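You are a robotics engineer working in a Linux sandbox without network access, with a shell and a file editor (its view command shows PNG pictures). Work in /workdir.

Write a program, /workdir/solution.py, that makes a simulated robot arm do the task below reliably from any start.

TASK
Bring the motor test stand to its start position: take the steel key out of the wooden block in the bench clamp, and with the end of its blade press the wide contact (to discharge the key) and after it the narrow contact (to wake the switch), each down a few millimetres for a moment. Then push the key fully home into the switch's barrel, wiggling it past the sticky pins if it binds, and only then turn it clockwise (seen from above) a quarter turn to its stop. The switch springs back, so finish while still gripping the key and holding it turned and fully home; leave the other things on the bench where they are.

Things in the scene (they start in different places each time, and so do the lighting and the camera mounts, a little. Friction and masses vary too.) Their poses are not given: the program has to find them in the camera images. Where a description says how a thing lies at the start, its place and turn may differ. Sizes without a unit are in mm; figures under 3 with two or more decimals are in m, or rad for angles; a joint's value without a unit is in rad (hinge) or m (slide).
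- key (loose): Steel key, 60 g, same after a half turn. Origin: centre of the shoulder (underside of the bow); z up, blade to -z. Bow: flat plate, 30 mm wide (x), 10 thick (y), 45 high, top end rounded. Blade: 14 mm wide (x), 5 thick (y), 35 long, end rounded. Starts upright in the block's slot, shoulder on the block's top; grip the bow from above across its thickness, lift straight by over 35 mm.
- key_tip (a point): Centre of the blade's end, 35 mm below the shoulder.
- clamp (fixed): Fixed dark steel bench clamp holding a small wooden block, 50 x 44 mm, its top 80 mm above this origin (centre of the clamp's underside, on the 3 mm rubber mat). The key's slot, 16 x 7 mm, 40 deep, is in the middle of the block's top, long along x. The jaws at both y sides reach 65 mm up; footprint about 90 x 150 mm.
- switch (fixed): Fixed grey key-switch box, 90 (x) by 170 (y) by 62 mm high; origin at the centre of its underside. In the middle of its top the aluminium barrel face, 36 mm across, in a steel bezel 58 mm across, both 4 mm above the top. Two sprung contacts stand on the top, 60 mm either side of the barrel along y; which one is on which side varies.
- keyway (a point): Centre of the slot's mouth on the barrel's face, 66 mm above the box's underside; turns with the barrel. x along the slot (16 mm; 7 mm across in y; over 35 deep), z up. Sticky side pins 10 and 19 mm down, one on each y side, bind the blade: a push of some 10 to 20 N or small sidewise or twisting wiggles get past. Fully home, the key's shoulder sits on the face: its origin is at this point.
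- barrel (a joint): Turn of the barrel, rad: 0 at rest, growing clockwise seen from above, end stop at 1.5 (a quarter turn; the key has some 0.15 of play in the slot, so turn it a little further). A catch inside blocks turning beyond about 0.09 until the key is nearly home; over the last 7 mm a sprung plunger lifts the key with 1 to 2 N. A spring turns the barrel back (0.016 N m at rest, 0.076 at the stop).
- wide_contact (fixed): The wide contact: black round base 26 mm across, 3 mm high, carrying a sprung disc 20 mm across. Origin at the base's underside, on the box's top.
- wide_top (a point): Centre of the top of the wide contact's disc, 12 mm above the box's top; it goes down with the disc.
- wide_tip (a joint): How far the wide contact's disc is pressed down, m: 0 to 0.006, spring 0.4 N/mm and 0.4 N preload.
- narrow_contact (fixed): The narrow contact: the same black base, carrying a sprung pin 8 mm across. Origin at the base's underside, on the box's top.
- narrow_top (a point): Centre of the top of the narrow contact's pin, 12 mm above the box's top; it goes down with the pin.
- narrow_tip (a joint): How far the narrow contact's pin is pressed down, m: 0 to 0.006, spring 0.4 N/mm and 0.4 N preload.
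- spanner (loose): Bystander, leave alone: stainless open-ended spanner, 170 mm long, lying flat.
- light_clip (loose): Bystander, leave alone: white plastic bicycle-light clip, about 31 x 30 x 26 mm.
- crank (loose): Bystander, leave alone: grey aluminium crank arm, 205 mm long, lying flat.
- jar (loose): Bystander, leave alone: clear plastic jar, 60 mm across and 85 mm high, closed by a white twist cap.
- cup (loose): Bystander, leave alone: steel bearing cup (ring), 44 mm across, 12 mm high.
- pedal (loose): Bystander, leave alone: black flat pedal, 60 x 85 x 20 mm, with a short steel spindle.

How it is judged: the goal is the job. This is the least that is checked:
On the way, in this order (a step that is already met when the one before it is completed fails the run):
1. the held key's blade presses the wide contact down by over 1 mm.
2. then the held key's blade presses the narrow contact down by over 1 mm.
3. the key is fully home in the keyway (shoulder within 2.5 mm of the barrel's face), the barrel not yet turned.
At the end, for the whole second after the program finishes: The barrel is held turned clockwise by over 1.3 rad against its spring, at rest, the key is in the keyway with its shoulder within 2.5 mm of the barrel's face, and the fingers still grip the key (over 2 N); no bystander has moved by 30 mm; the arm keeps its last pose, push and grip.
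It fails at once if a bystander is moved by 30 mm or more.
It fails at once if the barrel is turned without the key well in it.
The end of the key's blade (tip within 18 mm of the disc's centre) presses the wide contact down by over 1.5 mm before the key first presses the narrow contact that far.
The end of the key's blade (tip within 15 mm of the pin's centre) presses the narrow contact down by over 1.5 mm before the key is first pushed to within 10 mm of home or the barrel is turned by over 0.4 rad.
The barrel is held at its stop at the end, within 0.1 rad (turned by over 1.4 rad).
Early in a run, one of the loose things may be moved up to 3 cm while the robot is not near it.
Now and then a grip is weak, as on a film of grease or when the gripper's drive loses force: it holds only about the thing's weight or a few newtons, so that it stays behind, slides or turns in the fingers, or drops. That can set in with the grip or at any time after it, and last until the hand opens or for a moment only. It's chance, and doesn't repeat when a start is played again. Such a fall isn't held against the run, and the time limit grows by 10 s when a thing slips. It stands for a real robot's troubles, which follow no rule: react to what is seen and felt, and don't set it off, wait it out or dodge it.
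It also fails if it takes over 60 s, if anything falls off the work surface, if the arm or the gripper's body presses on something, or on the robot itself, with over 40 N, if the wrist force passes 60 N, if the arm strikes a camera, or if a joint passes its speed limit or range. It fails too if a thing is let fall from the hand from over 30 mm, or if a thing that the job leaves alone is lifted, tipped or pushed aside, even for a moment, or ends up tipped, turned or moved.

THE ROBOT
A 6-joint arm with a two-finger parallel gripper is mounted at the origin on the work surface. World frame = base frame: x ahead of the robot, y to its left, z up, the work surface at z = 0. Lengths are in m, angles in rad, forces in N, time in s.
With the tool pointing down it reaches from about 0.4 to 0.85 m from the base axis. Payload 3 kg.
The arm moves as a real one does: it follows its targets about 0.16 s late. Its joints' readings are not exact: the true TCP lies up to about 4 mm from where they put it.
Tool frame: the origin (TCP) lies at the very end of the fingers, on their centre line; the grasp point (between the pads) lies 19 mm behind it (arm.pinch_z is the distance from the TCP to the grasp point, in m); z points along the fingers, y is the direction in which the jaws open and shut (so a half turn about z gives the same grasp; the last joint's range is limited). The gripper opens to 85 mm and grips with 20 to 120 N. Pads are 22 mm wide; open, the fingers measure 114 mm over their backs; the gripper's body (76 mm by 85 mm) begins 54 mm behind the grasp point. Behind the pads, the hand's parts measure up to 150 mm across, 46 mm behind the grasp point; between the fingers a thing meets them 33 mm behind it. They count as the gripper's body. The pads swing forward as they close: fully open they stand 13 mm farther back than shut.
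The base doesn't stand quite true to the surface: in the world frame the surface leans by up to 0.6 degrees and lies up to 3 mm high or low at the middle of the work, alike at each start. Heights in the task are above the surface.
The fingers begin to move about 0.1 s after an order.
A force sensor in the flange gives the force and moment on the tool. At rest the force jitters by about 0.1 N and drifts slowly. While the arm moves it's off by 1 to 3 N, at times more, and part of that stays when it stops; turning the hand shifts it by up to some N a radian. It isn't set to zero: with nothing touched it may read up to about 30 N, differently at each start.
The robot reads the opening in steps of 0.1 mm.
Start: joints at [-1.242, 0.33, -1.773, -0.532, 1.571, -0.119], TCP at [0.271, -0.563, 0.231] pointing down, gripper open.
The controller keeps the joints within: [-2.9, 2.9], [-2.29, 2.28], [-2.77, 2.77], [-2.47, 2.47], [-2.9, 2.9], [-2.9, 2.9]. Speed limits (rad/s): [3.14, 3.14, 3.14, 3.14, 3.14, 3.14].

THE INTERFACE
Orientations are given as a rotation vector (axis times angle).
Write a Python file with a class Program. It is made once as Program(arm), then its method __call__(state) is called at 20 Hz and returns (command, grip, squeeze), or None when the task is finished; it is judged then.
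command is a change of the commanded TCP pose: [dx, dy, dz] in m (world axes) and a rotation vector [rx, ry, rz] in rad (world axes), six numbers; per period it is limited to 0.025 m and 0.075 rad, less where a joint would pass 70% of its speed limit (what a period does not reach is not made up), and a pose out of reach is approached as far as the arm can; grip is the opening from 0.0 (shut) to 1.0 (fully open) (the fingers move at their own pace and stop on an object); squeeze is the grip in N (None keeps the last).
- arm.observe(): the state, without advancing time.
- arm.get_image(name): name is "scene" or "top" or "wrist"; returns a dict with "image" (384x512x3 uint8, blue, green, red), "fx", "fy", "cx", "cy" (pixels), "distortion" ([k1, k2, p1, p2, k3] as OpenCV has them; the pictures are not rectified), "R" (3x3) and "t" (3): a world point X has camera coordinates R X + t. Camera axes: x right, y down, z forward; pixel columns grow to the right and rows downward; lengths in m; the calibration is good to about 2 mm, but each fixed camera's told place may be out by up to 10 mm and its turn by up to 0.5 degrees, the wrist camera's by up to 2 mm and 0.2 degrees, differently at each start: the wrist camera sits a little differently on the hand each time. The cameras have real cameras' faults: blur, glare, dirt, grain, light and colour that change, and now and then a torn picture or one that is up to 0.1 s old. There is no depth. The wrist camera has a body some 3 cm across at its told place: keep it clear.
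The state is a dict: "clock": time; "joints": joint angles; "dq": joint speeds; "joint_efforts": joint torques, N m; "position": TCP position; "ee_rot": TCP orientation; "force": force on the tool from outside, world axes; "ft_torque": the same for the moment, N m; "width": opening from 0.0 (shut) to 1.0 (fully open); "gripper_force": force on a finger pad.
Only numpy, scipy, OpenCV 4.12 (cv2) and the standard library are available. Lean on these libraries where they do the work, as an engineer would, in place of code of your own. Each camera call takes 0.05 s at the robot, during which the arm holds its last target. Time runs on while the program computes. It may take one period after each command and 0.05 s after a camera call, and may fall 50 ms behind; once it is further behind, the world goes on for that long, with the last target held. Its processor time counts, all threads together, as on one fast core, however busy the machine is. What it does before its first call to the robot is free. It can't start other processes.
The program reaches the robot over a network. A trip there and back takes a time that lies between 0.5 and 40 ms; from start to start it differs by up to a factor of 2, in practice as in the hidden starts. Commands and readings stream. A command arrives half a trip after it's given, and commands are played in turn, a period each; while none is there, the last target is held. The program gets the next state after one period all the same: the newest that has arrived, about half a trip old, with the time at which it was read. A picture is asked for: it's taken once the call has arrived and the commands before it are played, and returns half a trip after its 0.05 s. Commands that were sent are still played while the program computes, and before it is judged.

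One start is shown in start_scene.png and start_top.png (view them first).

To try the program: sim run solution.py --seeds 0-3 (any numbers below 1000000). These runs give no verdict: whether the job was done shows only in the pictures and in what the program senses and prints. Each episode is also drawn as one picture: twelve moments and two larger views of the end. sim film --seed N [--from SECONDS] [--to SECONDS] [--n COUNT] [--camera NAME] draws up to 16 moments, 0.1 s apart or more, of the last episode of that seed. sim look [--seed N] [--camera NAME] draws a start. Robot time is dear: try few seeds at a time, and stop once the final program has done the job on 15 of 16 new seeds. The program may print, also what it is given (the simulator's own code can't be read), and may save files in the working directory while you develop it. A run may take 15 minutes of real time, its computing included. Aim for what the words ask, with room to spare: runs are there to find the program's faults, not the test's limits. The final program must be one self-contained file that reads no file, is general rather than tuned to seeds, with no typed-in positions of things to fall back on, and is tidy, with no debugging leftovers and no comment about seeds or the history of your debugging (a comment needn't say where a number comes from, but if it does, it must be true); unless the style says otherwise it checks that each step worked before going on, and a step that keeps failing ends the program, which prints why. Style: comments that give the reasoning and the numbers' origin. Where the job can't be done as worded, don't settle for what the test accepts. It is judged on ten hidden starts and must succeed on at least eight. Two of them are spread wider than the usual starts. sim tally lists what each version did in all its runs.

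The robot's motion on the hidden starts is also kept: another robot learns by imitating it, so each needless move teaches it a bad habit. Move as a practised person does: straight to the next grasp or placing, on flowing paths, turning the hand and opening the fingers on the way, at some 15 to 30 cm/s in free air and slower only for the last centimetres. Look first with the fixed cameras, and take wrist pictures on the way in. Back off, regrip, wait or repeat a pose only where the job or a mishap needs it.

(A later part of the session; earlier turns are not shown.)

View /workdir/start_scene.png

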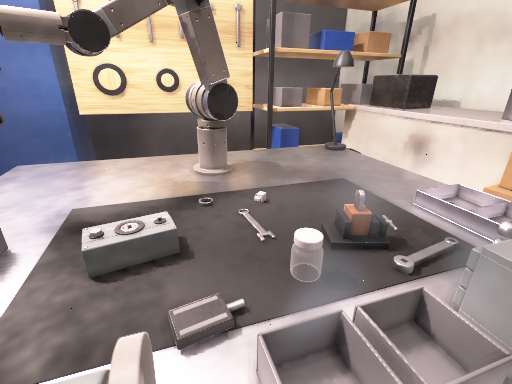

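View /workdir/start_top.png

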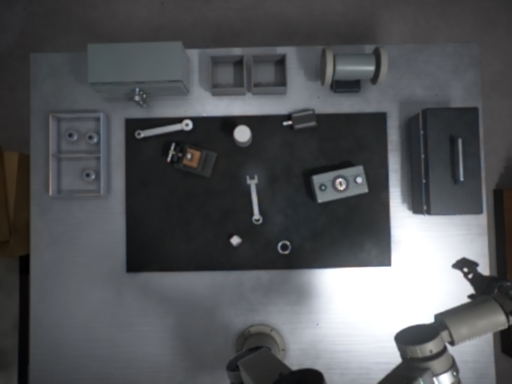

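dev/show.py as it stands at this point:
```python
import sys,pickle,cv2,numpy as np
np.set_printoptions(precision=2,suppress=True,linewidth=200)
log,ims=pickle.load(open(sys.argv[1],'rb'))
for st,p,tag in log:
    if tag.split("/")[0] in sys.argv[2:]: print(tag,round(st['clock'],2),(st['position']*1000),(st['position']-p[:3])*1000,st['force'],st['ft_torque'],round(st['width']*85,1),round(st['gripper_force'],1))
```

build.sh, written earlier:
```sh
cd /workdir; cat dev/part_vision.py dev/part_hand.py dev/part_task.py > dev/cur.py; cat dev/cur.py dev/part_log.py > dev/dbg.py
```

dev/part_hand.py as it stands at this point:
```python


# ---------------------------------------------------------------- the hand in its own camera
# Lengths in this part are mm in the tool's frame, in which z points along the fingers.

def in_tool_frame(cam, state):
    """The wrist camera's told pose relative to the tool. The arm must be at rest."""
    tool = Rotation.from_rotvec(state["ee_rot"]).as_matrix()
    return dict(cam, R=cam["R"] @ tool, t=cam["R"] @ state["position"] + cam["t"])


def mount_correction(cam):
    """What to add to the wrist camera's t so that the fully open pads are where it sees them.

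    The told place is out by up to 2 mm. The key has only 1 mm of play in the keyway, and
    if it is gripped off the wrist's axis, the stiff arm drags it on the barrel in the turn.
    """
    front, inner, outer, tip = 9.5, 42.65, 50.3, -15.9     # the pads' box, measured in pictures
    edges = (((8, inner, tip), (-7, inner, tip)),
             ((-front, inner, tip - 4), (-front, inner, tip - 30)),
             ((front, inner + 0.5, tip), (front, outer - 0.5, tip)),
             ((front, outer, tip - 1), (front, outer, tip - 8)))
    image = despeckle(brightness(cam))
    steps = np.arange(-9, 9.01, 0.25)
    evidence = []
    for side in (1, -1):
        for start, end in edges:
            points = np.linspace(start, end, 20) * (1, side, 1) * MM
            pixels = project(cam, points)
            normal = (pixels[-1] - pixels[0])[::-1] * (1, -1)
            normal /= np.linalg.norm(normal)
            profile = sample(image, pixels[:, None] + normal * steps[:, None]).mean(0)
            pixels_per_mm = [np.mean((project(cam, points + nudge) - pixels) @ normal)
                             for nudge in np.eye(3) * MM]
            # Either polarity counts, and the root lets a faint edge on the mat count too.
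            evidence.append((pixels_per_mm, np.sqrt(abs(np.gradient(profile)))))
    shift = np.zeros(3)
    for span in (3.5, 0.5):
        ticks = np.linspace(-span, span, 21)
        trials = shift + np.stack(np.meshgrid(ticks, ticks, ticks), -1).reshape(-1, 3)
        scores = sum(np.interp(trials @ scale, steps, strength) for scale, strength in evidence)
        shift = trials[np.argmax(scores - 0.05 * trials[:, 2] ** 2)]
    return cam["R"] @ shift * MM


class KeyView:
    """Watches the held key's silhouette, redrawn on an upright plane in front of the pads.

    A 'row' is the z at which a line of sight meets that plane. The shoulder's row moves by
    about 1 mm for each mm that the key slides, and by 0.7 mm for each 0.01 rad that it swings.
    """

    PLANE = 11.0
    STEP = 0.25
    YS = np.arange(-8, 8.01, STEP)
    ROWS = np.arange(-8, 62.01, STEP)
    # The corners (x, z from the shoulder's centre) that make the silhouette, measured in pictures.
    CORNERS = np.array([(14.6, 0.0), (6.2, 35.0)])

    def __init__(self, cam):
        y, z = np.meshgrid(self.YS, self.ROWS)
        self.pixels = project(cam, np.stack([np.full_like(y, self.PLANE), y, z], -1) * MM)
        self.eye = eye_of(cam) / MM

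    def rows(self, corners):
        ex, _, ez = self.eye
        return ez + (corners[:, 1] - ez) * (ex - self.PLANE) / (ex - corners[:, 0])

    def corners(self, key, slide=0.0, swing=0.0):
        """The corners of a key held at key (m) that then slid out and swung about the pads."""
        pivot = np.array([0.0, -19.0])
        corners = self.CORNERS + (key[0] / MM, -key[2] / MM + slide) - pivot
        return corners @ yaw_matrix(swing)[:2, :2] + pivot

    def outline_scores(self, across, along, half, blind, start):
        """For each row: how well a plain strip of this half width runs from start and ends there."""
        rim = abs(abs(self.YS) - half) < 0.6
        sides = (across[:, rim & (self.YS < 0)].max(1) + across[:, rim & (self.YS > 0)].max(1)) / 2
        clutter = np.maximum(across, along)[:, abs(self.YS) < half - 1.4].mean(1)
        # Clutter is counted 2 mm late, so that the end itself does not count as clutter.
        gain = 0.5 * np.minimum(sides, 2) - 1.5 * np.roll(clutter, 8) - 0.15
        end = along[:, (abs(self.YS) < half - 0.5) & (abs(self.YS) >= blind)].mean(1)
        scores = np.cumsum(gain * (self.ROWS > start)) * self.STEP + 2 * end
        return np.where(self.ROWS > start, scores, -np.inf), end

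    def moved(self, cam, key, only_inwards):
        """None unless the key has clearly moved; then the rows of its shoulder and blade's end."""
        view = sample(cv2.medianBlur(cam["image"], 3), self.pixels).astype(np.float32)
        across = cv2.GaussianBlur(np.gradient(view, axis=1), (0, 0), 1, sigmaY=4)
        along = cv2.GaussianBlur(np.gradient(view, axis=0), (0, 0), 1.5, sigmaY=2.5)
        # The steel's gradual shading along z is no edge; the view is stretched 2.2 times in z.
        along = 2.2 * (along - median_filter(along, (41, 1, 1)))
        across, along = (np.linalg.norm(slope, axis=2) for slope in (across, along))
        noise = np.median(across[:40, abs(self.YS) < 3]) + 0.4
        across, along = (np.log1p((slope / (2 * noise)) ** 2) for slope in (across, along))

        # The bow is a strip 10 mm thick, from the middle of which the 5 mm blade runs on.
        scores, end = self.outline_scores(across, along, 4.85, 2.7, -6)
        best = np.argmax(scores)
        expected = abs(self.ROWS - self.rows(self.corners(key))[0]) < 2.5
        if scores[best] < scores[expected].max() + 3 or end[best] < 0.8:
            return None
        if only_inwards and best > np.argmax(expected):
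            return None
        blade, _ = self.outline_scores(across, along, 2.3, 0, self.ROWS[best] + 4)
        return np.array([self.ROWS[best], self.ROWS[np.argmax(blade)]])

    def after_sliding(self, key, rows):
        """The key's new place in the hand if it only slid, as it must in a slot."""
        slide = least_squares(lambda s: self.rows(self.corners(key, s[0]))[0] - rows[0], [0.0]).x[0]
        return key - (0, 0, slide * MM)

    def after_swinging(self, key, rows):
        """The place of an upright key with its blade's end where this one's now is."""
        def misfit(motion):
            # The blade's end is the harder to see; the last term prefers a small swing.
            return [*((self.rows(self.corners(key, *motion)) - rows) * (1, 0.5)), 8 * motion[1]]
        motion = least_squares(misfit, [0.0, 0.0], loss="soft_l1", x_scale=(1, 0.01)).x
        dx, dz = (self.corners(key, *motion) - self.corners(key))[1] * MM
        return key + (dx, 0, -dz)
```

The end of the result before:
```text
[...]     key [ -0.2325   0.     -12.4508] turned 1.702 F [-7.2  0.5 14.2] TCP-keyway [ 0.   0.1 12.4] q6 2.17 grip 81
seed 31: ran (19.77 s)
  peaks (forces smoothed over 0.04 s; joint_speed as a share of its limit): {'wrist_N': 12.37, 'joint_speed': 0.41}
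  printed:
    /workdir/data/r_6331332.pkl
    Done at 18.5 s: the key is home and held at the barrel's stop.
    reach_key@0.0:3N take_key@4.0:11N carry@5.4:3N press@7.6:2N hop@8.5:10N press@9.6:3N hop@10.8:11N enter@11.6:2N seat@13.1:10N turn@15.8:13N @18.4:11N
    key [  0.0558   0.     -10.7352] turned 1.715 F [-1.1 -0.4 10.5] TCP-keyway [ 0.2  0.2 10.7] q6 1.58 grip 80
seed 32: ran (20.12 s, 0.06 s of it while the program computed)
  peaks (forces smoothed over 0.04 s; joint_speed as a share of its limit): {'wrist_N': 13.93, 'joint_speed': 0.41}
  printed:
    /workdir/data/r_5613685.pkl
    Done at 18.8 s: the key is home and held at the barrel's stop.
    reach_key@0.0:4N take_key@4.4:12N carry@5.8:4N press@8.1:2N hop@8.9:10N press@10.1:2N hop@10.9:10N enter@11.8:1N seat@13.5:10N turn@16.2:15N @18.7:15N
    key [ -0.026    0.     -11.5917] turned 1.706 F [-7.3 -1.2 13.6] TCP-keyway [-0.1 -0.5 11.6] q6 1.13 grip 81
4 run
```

```bash
cd /workdir; python3 dev/show.py data/r_15693670.pkl insert_and_turn | awk '$2>13 && $2<23.3' | awk 'NR%3==0' | cut -c16-200
```

```text
/seat 13.12 [606.03  67.45 100.98] [ 0.07 -0.22  3.33] [  2.31 -10.65  -0.66] [-0.73 -0.26 -0.01] 9.4 31.4
/seat 13.35 [606.23  67.46 100.43] [ 0.29 -0.21  3.3 ] [  1.55 -10.34   0.59] [-0.58 -0.14 -0.03] 9.4 31.5
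/seat 13.5 [606.02  67.44  97.92] [ 0.13 -0.23  4.01] [  2.4  -10.61   0.61] [-0.78 -0.28 -0.03] 9.4 31.4
/seat 13.72 [606.5   67.53  96.  ] [ 0.66 -0.13  3.3 ] [ 0.83 -6.58  6.88] [ 0.2   0.01 -0.01] 9.4 32.4
/seat 13.88 [605.94  67.53  93.62] [ 0.14 -0.12  3.3 ] [ 1.04 -5.95  2.09] [ 0.3  -0.04 -0.01] 9.4 31.8
/seat 14.03 [605.7  67.5  91.4] [-0.08 -0.16  3.3 ] [ 0.46 -7.09  1.29] [ 0.12  0.02 -0.03] 9.4 31.6
/seat 14.18 [605.76  67.49  89.3 ] [-0.01 -0.17  3.3 ] [ 0.9  -7.04  1.23] [ 0.13  0.02 -0.01] 9.4 31.6
/seat 14.41 [605.77  67.49  86.1 ] [ 0.   -0.17  3.3 ] [ 0.73 -7.09  2.52] [ 0.15  0.06 -0.02] 9.4 31.7
/seat 14.56 [605.88  67.52  84.35] [ 0.11 -0.13  3.3 ] [ 0.53 -6.61  3.18] [ 0.23  0.07 -0.01] 9.4 31.9
/seat 14.71 [605.87  67.53  82.32] [ 0.1  -0.12  1.66] [ 0.83 -6.89  3.29] [ 0.19  0.05 -0.01] 9.4 31.9
/seat 14.86 [605.88  67.46  80.97] [ 0.1  -0.19  1.  ] [ 2.4  -9.73  2.01] [-0.47 -0.2  -0.01] 9.4 31.9
/seat 15.01 [605.82  67.46  80.38] [ 0.05 -0.19  1.  ] [ 2.21 -9.33  1.51] [-0.45 -0.19  0.  ] 9.8 9.2
/seat 15.16 [605.8   67.46  79.73] [ 0.03 -0.2   1.  ] [ 2.28 -9.3   1.42] [-0.46 -0.14 -0.02] 9.8 8.9
/seat 15.31 [605.81  67.46  79.08] [ 0.04 -0.2   1.  ] [ 2.17 -9.36  1.57] [-0.46 -0.17 -0.  ] 9.8 8.9
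/note_sliding/key_movement 15.46 [605.82  67.43  78.41] [ 0.04 -0.22  0.76] [ 1.95 -9.7   1.41] [-0.47 -0.15 -0.01] 9.8 8.9
/regrip/let_go 15.77 [605.84  67.47  77.67] [ 0.07 -0.18  0.02] [ 1.9  -9.54  1.41] [-0.49 -0.17 -0.01] 9.8 8.9
/regrip/let_go 15.92 [605.8   67.54  77.59] [ 0.03 -0.11 -0.06] [ 1.24 -6.49  0.75] [0.18 0.05 0.01] 18.1 0.0
/regrip 16.07 [605.77  67.54  77.55] [-0.18 -0.13 -1.96] [ 1.27 -6.32  0.53] [ 0.17  0.05 -0.01] 22.0 0.0
/regrip 16.22 [605.78  67.56  77.6 ] [-0.17 -0.11 -3.79] [ 1.37 -6.44  0.57] [ 0.16  0.03 -0.01] 22.0 0.0
/regrip 16.37 [605.54  67.51  77.44] [-0.42 -0.16 -3.94] [ 1.18 -6.11  0.1 ] [ 0.17  0.04 -0.01] 22.0 0.0
/regrip 16.52 [605.03  67.55  78.63] [-0.93 -0.12 -2.75] [ 0.97 -6.74  0.59] [ 0.18  0.04 -0.01] 22.0 0.0
/regrip/close_on_key 16.67 [605.14  67.53  79.85] [-0.81 -0.15 -1.53] [ 0.84 -6.87  0.41] [ 0.19  0.03 -0.02] 22.0 0.0
/regrip/close_on_key 16.82 [605.16  67.54  80.37] [-0.8  -0.13 -1.01] [ 0.64 -7.06  0.55] [ 0.18  0.02 -0.  ] 20.6 0.0
/seat 16.97 [605.2   67.47  80.6 ] [-0.75 -0.21  0.9 ] [  2.03 -10.76  -0.69] [-0.64 -0.16 -0.  ] 8.9 80.3
/seat 17.19 [605.25  67.46  80.73] [-0.73 -0.23  1.03] [  1.86 -10.53  -0.05] [-0.55 -0.14 -0.  ] 8.9 80.3
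/seat 17.34 [605.26  67.47  80.73] [-0.8  -0.25  1.03] [  1.82 -10.29   0.08] [-0.55 -0.14 -0.03] 8.9 80.3
/seat 17.49 [605.25  67.45  80.73] [-0.94 -0.31  1.33] [  2.   -10.27  -0.09] [-0.56 -0.13 -0.  ] 8.9 80.3
/seat 17.64 [605.52  67.45  80.64] [-0.8  -0.36  1.54] [ 0.85 -9.34  1.45] [-0.34  0.05 -0.03] 8.9 80.8
/seat 17.79 [606.17  67.52  79.92] [-0.23 -0.33  1.02] [ 1.12 -7.25  1.86] [ 0.16  0.1  -0.01] 8.9 80.8
/seat 17.94 [606.3   67.5   79.19] [-0.12 -0.35  1.  ] [ 0.45 -7.1   2.58] [ 0.27  0.14 -0.01] 8.9 80.8
/seat 18.09 [606.42  67.5   78.61] [-0.   -0.35  1.  ] [ 0.19 -6.3   2.93] [ 0.29  0.27 -0.01] 8.9 80.8
/seat 18.24 [606.47  67.5   77.97] [ 0.04 -0.36  1.  ] [-1.01 -6.37  2.91] [ 0.27  0.55 -0.  ] 8.9 80.9
/seat 18.39 [606.53  67.51  77.34] [ 0.1  -0.34  1.  ] [-3.06 -6.97  3.15] [ 0.23  0.93 -0.02] 8.9 81.0
/seat 18.54 [606.56  67.52  76.7 ] [ 0.13 -0.34  1.  ] [-5.12 -7.18  4.06] [ 0.21  1.33 -0.02] 8.9 81.0
/seat 18.69 [606.63  67.49  76.14] [ 0.21 -0.36  1.  ] [-5.94 -7.55  3.55] [ 0.17  1.57 -0.01] 8.9 81.1
/seat/check_pushed_key/note_sliding/key_movement 18.84 [606.83  67.5   75.9 ] [ 0.4  -0.36  0.16] [-15.29  -8.38  14.3 ] [ 0.02  3.43 -0.01] 8.9 82.7
/regrip/let_go 19.24 [606.87  67.49  75.85] [ 0.44 -0.36  0.1 ] [-18.42  -8.75  16.65] [-0.06  4.05  0.  ] 8.9 83.0
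/regrip/let_go 19.39 [606.92  67.49  75.85] [ 0.49 -0.37  0.1 ] [ 1.21 -6.84  0.43] [ 0.17  0.03 -0.02] 17.2 0.0
/regrip 19.54 [606.93  67.47  75.86] [ 0.97 -0.2  -2.66] [ 1.2  -6.86  0.36] [ 0.18  0.03 -0.01] 22.0 0.0
/regrip 19.69 [606.92  67.49  75.85] [ 0.97 -0.19 -5.44] [ 1.33 -6.9   0.3 ] [ 0.18  0.02 -0.01] 22.0 0.0
/regrip 19.84 [606.59  67.48  77.9 ] [ 0.63 -0.19 -3.39] [ 0.74 -6.62  0.3 ] [ 0.17  0.04 -0.01] 22.0 0.0
/regrip 19.99 [606.49  67.5   80.21] [ 0.53 -0.18 -1.08] [ 1.06 -6.77 -0.02] [ 0.19  0.01 -0.03] 22.0 0.0
/regrip/close_on_key 20.14 [606.44  67.49  81.04] [ 0.49 -0.18 -0.25] [ 1.46 -7.18  0.28] [ 0.18  0.04 -0.01] 22.0 0.0
/regrip/close_on_key 20.29 [606.47  67.49  81.41] [ 0.51 -0.18  0.13] [ 1.47 -7.37  0.06] [ 0.18  0.03 -0.  ] 20.6 0.0
/seat 20.44 [606.44  67.5   81.54] [ 0.48 -0.18  0.96] [ 1.66 -7.55 -0.29] [ 0.05 -0.06 -0.  ] 8.9 80.3
/seat 20.68 [606.43  67.51  81.58] [ 0.5  -0.16  1.01] [ 1.82 -7.67 -0.36] [ 0.06 -0.08 -0.01] 8.9 80.3
/seat 20.82 [606.43  67.47  81.58] [ 0.61 -0.17  1.01] [ 1.96 -7.73 -0.29] [ 0.07 -0.06 -0.01] 8.9 80.3
/seat 20.98 [606.45  67.5   81.61] [ 0.81 -0.1   1.34] [ 2.09 -7.59 -0.34] [ 0.05 -0.05  0.  ] 8.9 80.3
/seat 21.12 [606.43  67.5   81.59] [ 0.97 -0.06  1.62] [ 2.02 -7.57 -0.26] [ 0.05 -0.08 -0.02] 8.9 80.3
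/seat 21.27 [606.04  67.45  81.28] [ 0.69 -0.07  1.61] [ 2.93 -9.18  0.88] [-0.27 -0.38 -0.01] 8.9 80.8
/seat 21.43 [605.68  67.42  81.1 ] [ 0.36 -0.1   1.63] [  1.68 -10.49  -0.33] [-0.61 -0.03 -0.02] 8.9 80.6
/seat 21.57 [605.74  67.46  81.21] [ 0.41 -0.05  2.04] [  1.51 -10.04  -0.47] [-0.44 -0.03 -0.02] 8.9 80.6
/seat 21.73 [605.76  67.45  80.46] [ 0.43 -0.07  1.59] [ 2.64 -9.73  1.64] [-0.4  -0.24 -0.01] 8.9 80.8
/seat 21.88 [605.63  67.45  79.6 ] [ 0.3  -0.07  1.  ] [  2.39 -10.53   1.79] [-0.54 -0.3  -0.02] 8.9 80.8
/seat 22.02 [605.63  67.46  79.19] [ 0.3  -0.05  1.  ] [  2.53 -10.63   2.28] [-0.59 -0.3  -0.  ] 8.9 80.9
/seat 22.18 [605.63  67.47  78.68] [ 0.3  -0.05  1.  ] [  2.64 -10.85   1.98] [-0.57 -0.24 -0.01] 8.9 80.9
/seat 22.32 [605.66  67.45  78.21] [ 0.34 -0.06  1.  ] [  3.08 -10.28   2.19] [-0.53 -0.27 -0.01] 8.9 80.9
/seat 22.48 [605.17  67.46  77.34] [-0.15 -0.06  1.  ] [  3.19 -11.62   2.33] [-0.85 -0.4  -0.02] 8.9 80.9
/seat 22.62 [605.24  67.43  76.67] [-0.09 -0.09  1.  ] [  2.04 -11.68   2.9 ] [-0.81 -0.21  0.  ] 8.9 80.9
/seat 22.77 [605.34  67.44  76.07] [ 0.02 -0.07  1.  ] [  1.98 -11.51   2.58] [-0.76 -0.17 -0.01] 8.9 80.9
/seat/check_pushed_key/note_sliding/key_movement 22.93 [605.59  67.47  75.77] [ 0.27 -0.04  0.2 ] [ -0.32 -10.53   9.83] [-0.57  0.4  -0.01] 8.9 82.1
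/turn 23.16 [605.83  67.47  75.77] [ 0.51 -0.04  0.19] [-0.25 -9.36 11.25] [-0.4   0.35  0.  ] 8.9 82.4
```

```bash
cd /workdir; sed -i 's/"""For each row: how well a plain strip of this half width runs from start and ends there."""/"""For each row: how well a plain strip of this half width runs from start to there."""/' dev/part_hand.py; sh dev/build.sh; cp dev/cur.py solution.py; awk 'length>100' solution.py; grep -n -i "seed\|debug\|pickle\|open(" solution.py; sim run solution.py --seeds 100-107
```

```text
seed 100: ran (18.92 s)
  peaks (forces smoothed over 0.04 s; joint_speed as a share of its limit): {'wrist_N': 11.77, 'joint_speed': 0.41}
  printed:
    Done at 17.6 s: the key is home and held at the barrel's stop.
seed 101: ran (20.47 s)
  peaks (forces smoothed over 0.04 s; joint_speed as a share of its limit): {'wrist_N': 15.85, 'joint_speed': 0.41}
  printed:
    Done at 19.1 s: the key is home and held at the barrel's stop.
seed 102: ran (19.52 s)
  peaks (forces smoothed over 0.04 s; joint_speed as a share of its limit): {'wrist_N': 12.96, 'joint_speed': 0.41}
  printed:
    Done at 18.2 s: the key is home and held at the barrel's stop.
seed 103: ran (20.76 s)
  peaks (forces smoothed over 0.04 s; joint_speed as a share of its limit): {'wrist_N': 11.98, 'joint_speed': 0.41}
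  printed:
    Done at 19.4 s: the key is home and held at the barrel's stop.
seed 104: ran (19.52 s)
  peaks (forces smoothed over 0.04 s; joint_speed as a share of its limit): {'wrist_N': 11.74, 'joint_speed': 0.41}
  printed:
    Done at 18.2 s: the key is home and held at the barrel's stop.
seed 105: ran (19.37 s)
  peaks (forces smoothed over 0.04 s; joint_speed as a share of its limit): {'wrist_N': 15.14, 'joint_speed': 0.41}
  printed:
    Done at 18.1 s: the key is home and held at the barrel's stop.
seed 106: ran (20.35 s)
  peaks (forces smoothed over 0.04 s; joint_speed as a share of its limit): {'wrist_N': 21.86, 'joint_speed': 0.41}
  printed:
    Done at 19.0 s: the key is home and held at the barrel's stop.
seed 107: ran (21.81 s)
  peaks (forces smoothed over 0.04 s; joint_speed as a share of its limit): {'wrist_N': 12.09, 'joint_speed': 0.41}
  printed:
    4.1 s: the gripper lost its force in the lift; gripping it anew in the block.
    Done at 20.5 s: the key is home and held at the barrel's stop.
seed 100 drawn, picture: /workdir/pics/film_57_100.png
seed 101 drawn, picture: /workdir/pics/film_57_101.png
seed 102 drawn, picture: /workdir/pics/film_57_102.png
seed 103 drawn, picture: /workdir/pics/film_57_103.png
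seed 104 drawn, picture: /workdir/pics/film_57_104.png
seed 105 drawn, picture: /workdir/pics/film_57_105.png
seed 106 drawn, picture: /workdir/pics/film_57_106.png
seed 107 drawn, picture: /workdir/pics/film_57_107.png
8 run
```

View /workdir/pics/film_57_107.png

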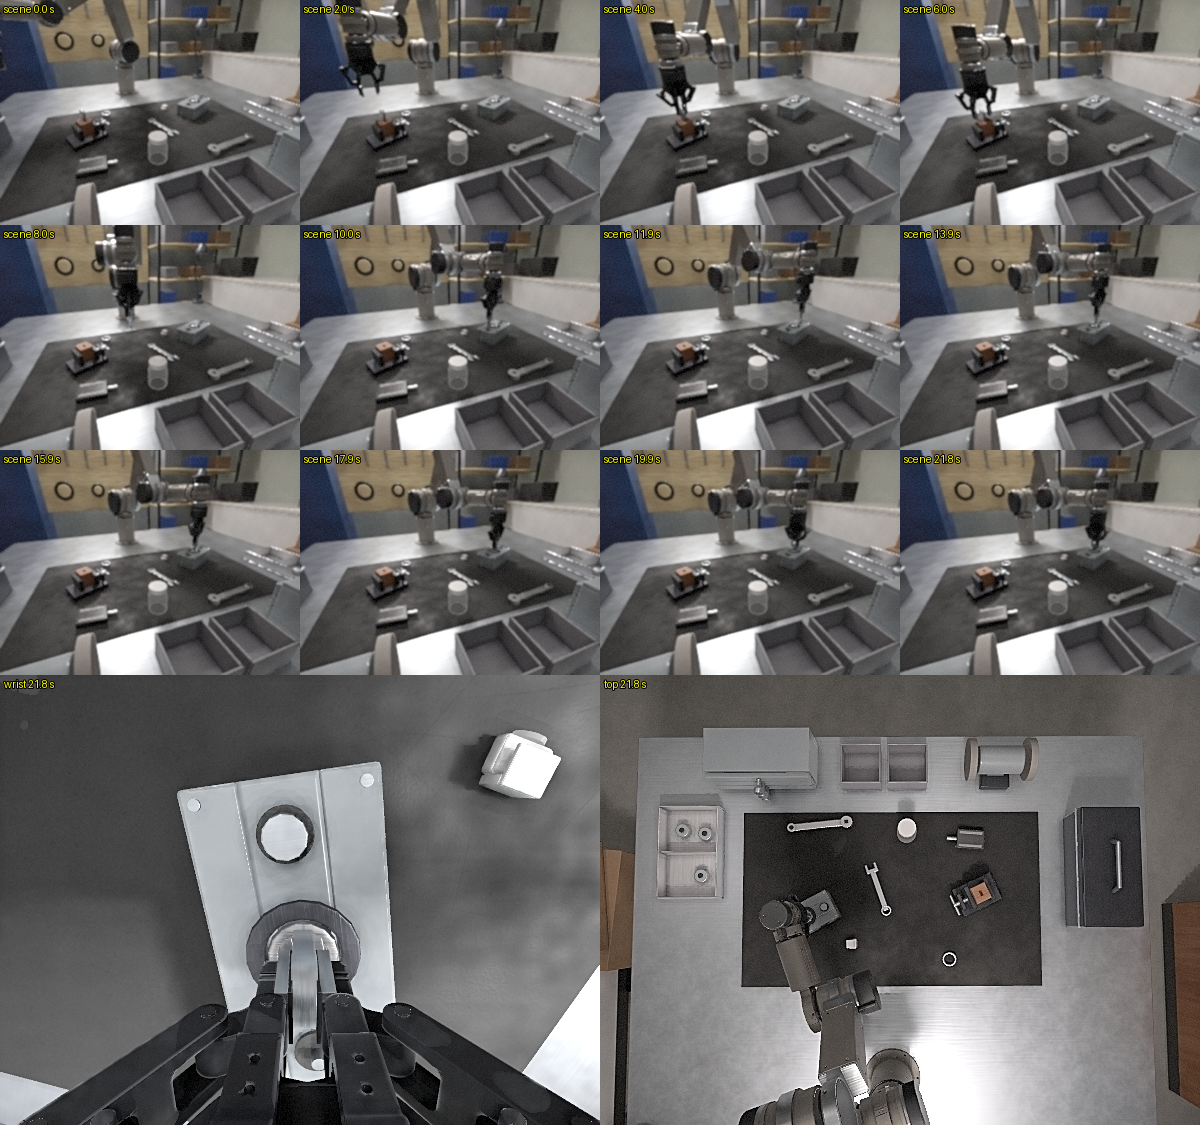

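```bash
cd /workdir; sim run solution.py --seeds 108-115 | grep -v drawn
```

```text
seed 108: ran (19.07 s)
  peaks (forces smoothed over 0.04 s; joint_speed as a share of its limit): {'wrist_N': 17.61, 'joint_speed': 0.41}
  printed:
    Done at 17.8 s: the key is home and held at the barrel's stop.
seed 109: ran (20.82 s)
  peaks (forces smoothed over 0.04 s; joint_speed as a share of its limit): {'wrist_N': 11.07, 'joint_speed': 0.41}
  printed:
    Done at 19.5 s: the key is home and held at the barrel's stop.
seed 110: ran (21.26 s)
  peaks (forces smoothed over 0.04 s; joint_speed as a share of its limit): {'wrist_N': 21.58, 'joint_speed': 0.41}
  printed:
    Done at 19.9 s: the key is home and held at the barrel's stop.
seed 111: ran (18.32 s)
  peaks (forces smoothed over 0.04 s; joint_speed as a share of its limit): {'wrist_N': 12.5, 'joint_speed': 0.41}
  printed:
    Done at 17.0 s: the key is home and held at the barrel's stop.
seed 112: ran (19.02 s)
  peaks (forces smoothed over 0.04 s; joint_speed as a share of its limit): {'wrist_N': 18.2, 'joint_speed': 0.41}
  printed:
    Done at 17.7 s: the key is home and held at the barrel's stop.
seed 113: ran (19.89 s)
  peaks (forces smoothed over 0.04 s; joint_speed as a share of its limit): {'wrist_N': 19.64, 'joint_speed': 0.41}
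  printed:
    Done at 18.6 s: the key is home and held at the barrel's stop.
seed 114: ran (19.66 s)
  peaks (forces smoothed over 0.04 s; joint_speed as a share of its limit): {'wrist_N': 13.36, 'joint_speed': 0.41}
  printed:
    Done at 18.3 s: the key is home and held at the barrel's stop.
seed 115: ran (21.01 s)
  peaks (forces smoothed over 0.04 s; joint_speed as a share of its limit): {'wrist_N': 13.25, 'joint_speed': 0.41}
  printed:
    Done at 19.7 s: the key is home and held at the barrel's stop.
8 run
```

```bash
cd /workdir; python3 - <<'E'
import subprocess,cv2,numpy as np,glob,re
T=dict(zip(range(100,116),[17.6,19.1,18.2,19.4,18.2,18.1,19.0,20.5,17.8,19.5,19.9,17.0,17.7,18.6,18.3,19.7]))
tiles=[]
for s,t in T.items():
    o=subprocess.run(f'sim film --seed {s} --from {t-9.8:.1f} --to {t-7.65:.1f} --n 2 --camera wrist',shell=True,capture_output=True,text=True).stdout
    im=cv2.imread(re.search(r'/workdir\S+png',o).group(0)); w=im.shape[1]//2
    end=cv2.imread(sorted(glob.glob(f'pics/film_*_{s}.png'))[-1])[675:,:600]
    fr=[cv2.resize(x,(600,450))[70:370,130:470] for x in (im[:,:w],im[:,w:],end)]
    r=cv2.resize(np.hstack(fr),None,fx=.78,fy=.78,interpolation=cv2.INTER_AREA); cv2.putText(r,str(s),(3,16),0,.6,(0,255,255),2); tiles.append(r)
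for k in (0,1):
    t=tiles[8*k:8*k+8]; cv2.imwrite(f'pics/check{k}.png',np.vstack([np.hstack(t[i:i+2]) for i in range(0,8,2)]))
E
sim tally; cmp solution.py dev/cur.py
```

View /workdir/pics/check0.png

View /workdir/pics/check1.png

```text
versions 1-12: 35 runs
version 13, dev/f_e.py: 1 runs, on seeds 22; peak wrist force 10 N, highest fall 78 mm, largest shift of a thing to be left alone 1 mm
version 14, dev/f_b.py: 1 runs, on seeds 23; peak wrist force 20 N, highest fall 0 mm, largest shift of a thing to be left alone 0 mm
version 15, dev/f_d.py: 1 runs, on seeds 24; peak wrist force 25 N, highest fall 0 mm, largest shift of a thing to be left alone 0 mm
version 16, dev/f_d.py: 1 runs, on seeds 24; peak wrist force 28 N, highest fall 0 mm, largest shift of a thing to be left alone 0 mm
version 17, dev/f_b.py: 1 runs, on seeds 25; peak wrist force 23 N, highest fall 0 mm, largest shift of a thing to be left alone 0 mm
version 18, dev/f_d.py: 1 runs, on seeds 24; peak wrist force 21 N, highest fall 1 mm, largest shift of a thing to be left alone 0 mm
version 19, dev/f_a.py: 1 runs, on seeds 26; peak wrist force 25 N, highest fall 0 mm, largest shift of a thing to be left alone 0 mm
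version 20, dev/f_e.py: 1 runs, on seeds 27; peak wrist force 12 N, highest fall 0 mm, largest shift of a thing to be left alone 0 mm
version 21, dev/f_s.py: 1 runs, on seeds 28; peak wrist force 26 N, highest fall 0 mm, largest shift of a thing to be left alone 0 mm
version 22, dev/f_b.py: 1 runs, on seeds 25; peak wrist force 25 N, highest fall 0 mm, largest shift of a thing to be left alone 0 mm
version 23, dev/dbg.py: 4 runs, on seeds 29-32; peak wrist force 18 N, highest fall 0 mm, largest shift of a thing to be left alone 0 mm
version 24, solution.py as it stands: 16 runs, on seeds 100-115; peak wrist force 22 N, highest fall 0 mm, largest shift of a thing to be left alone 0 mm
```

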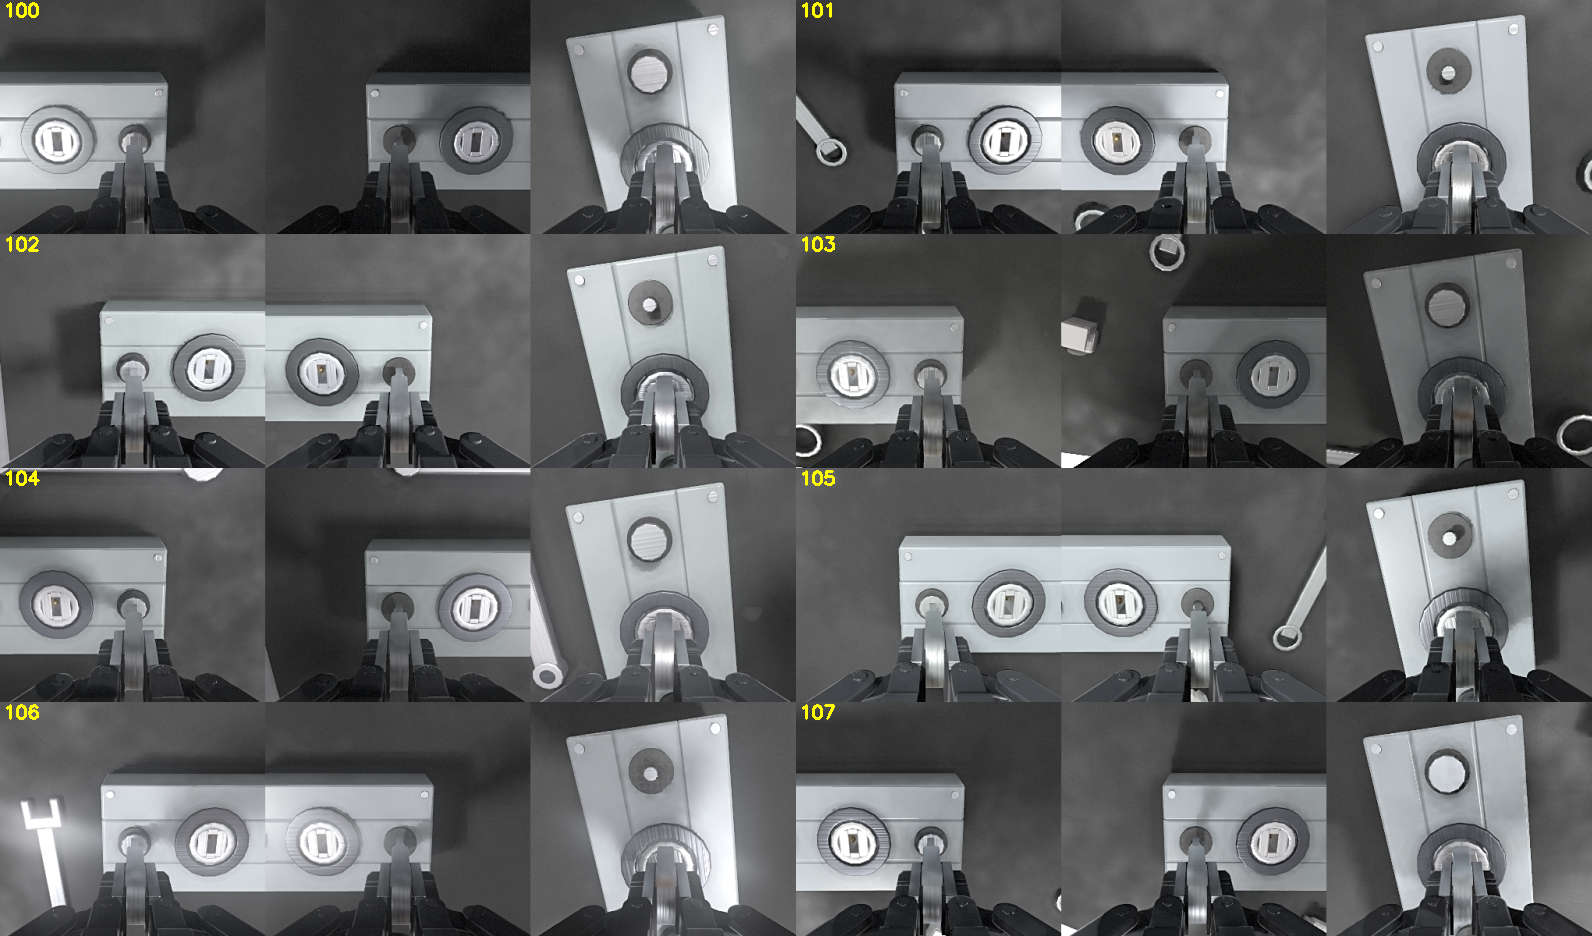

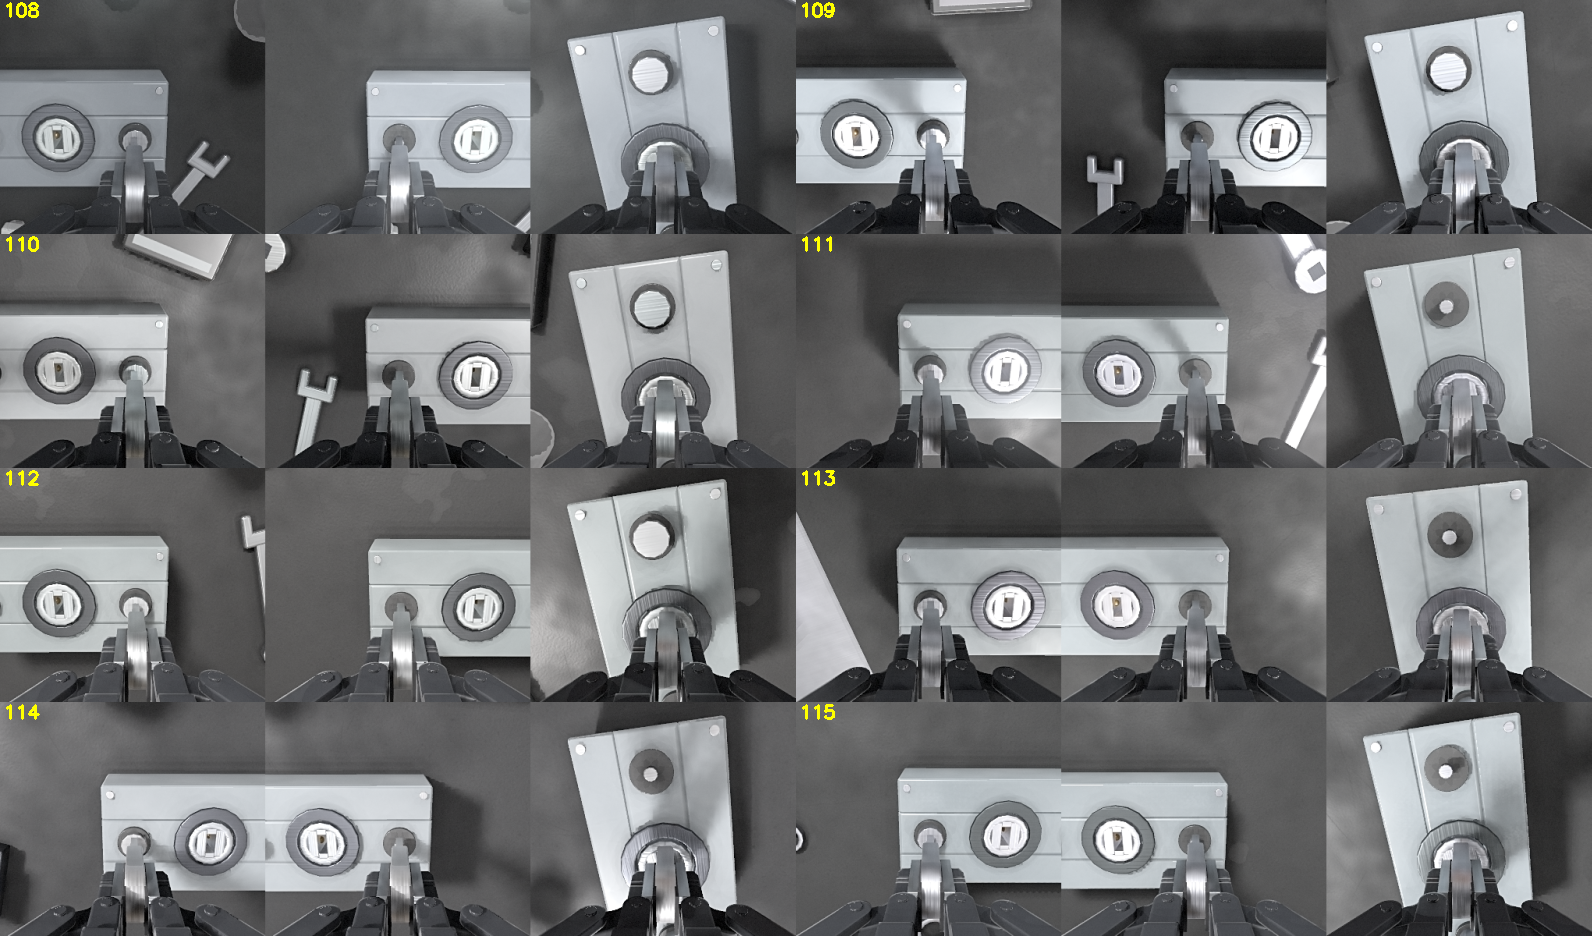

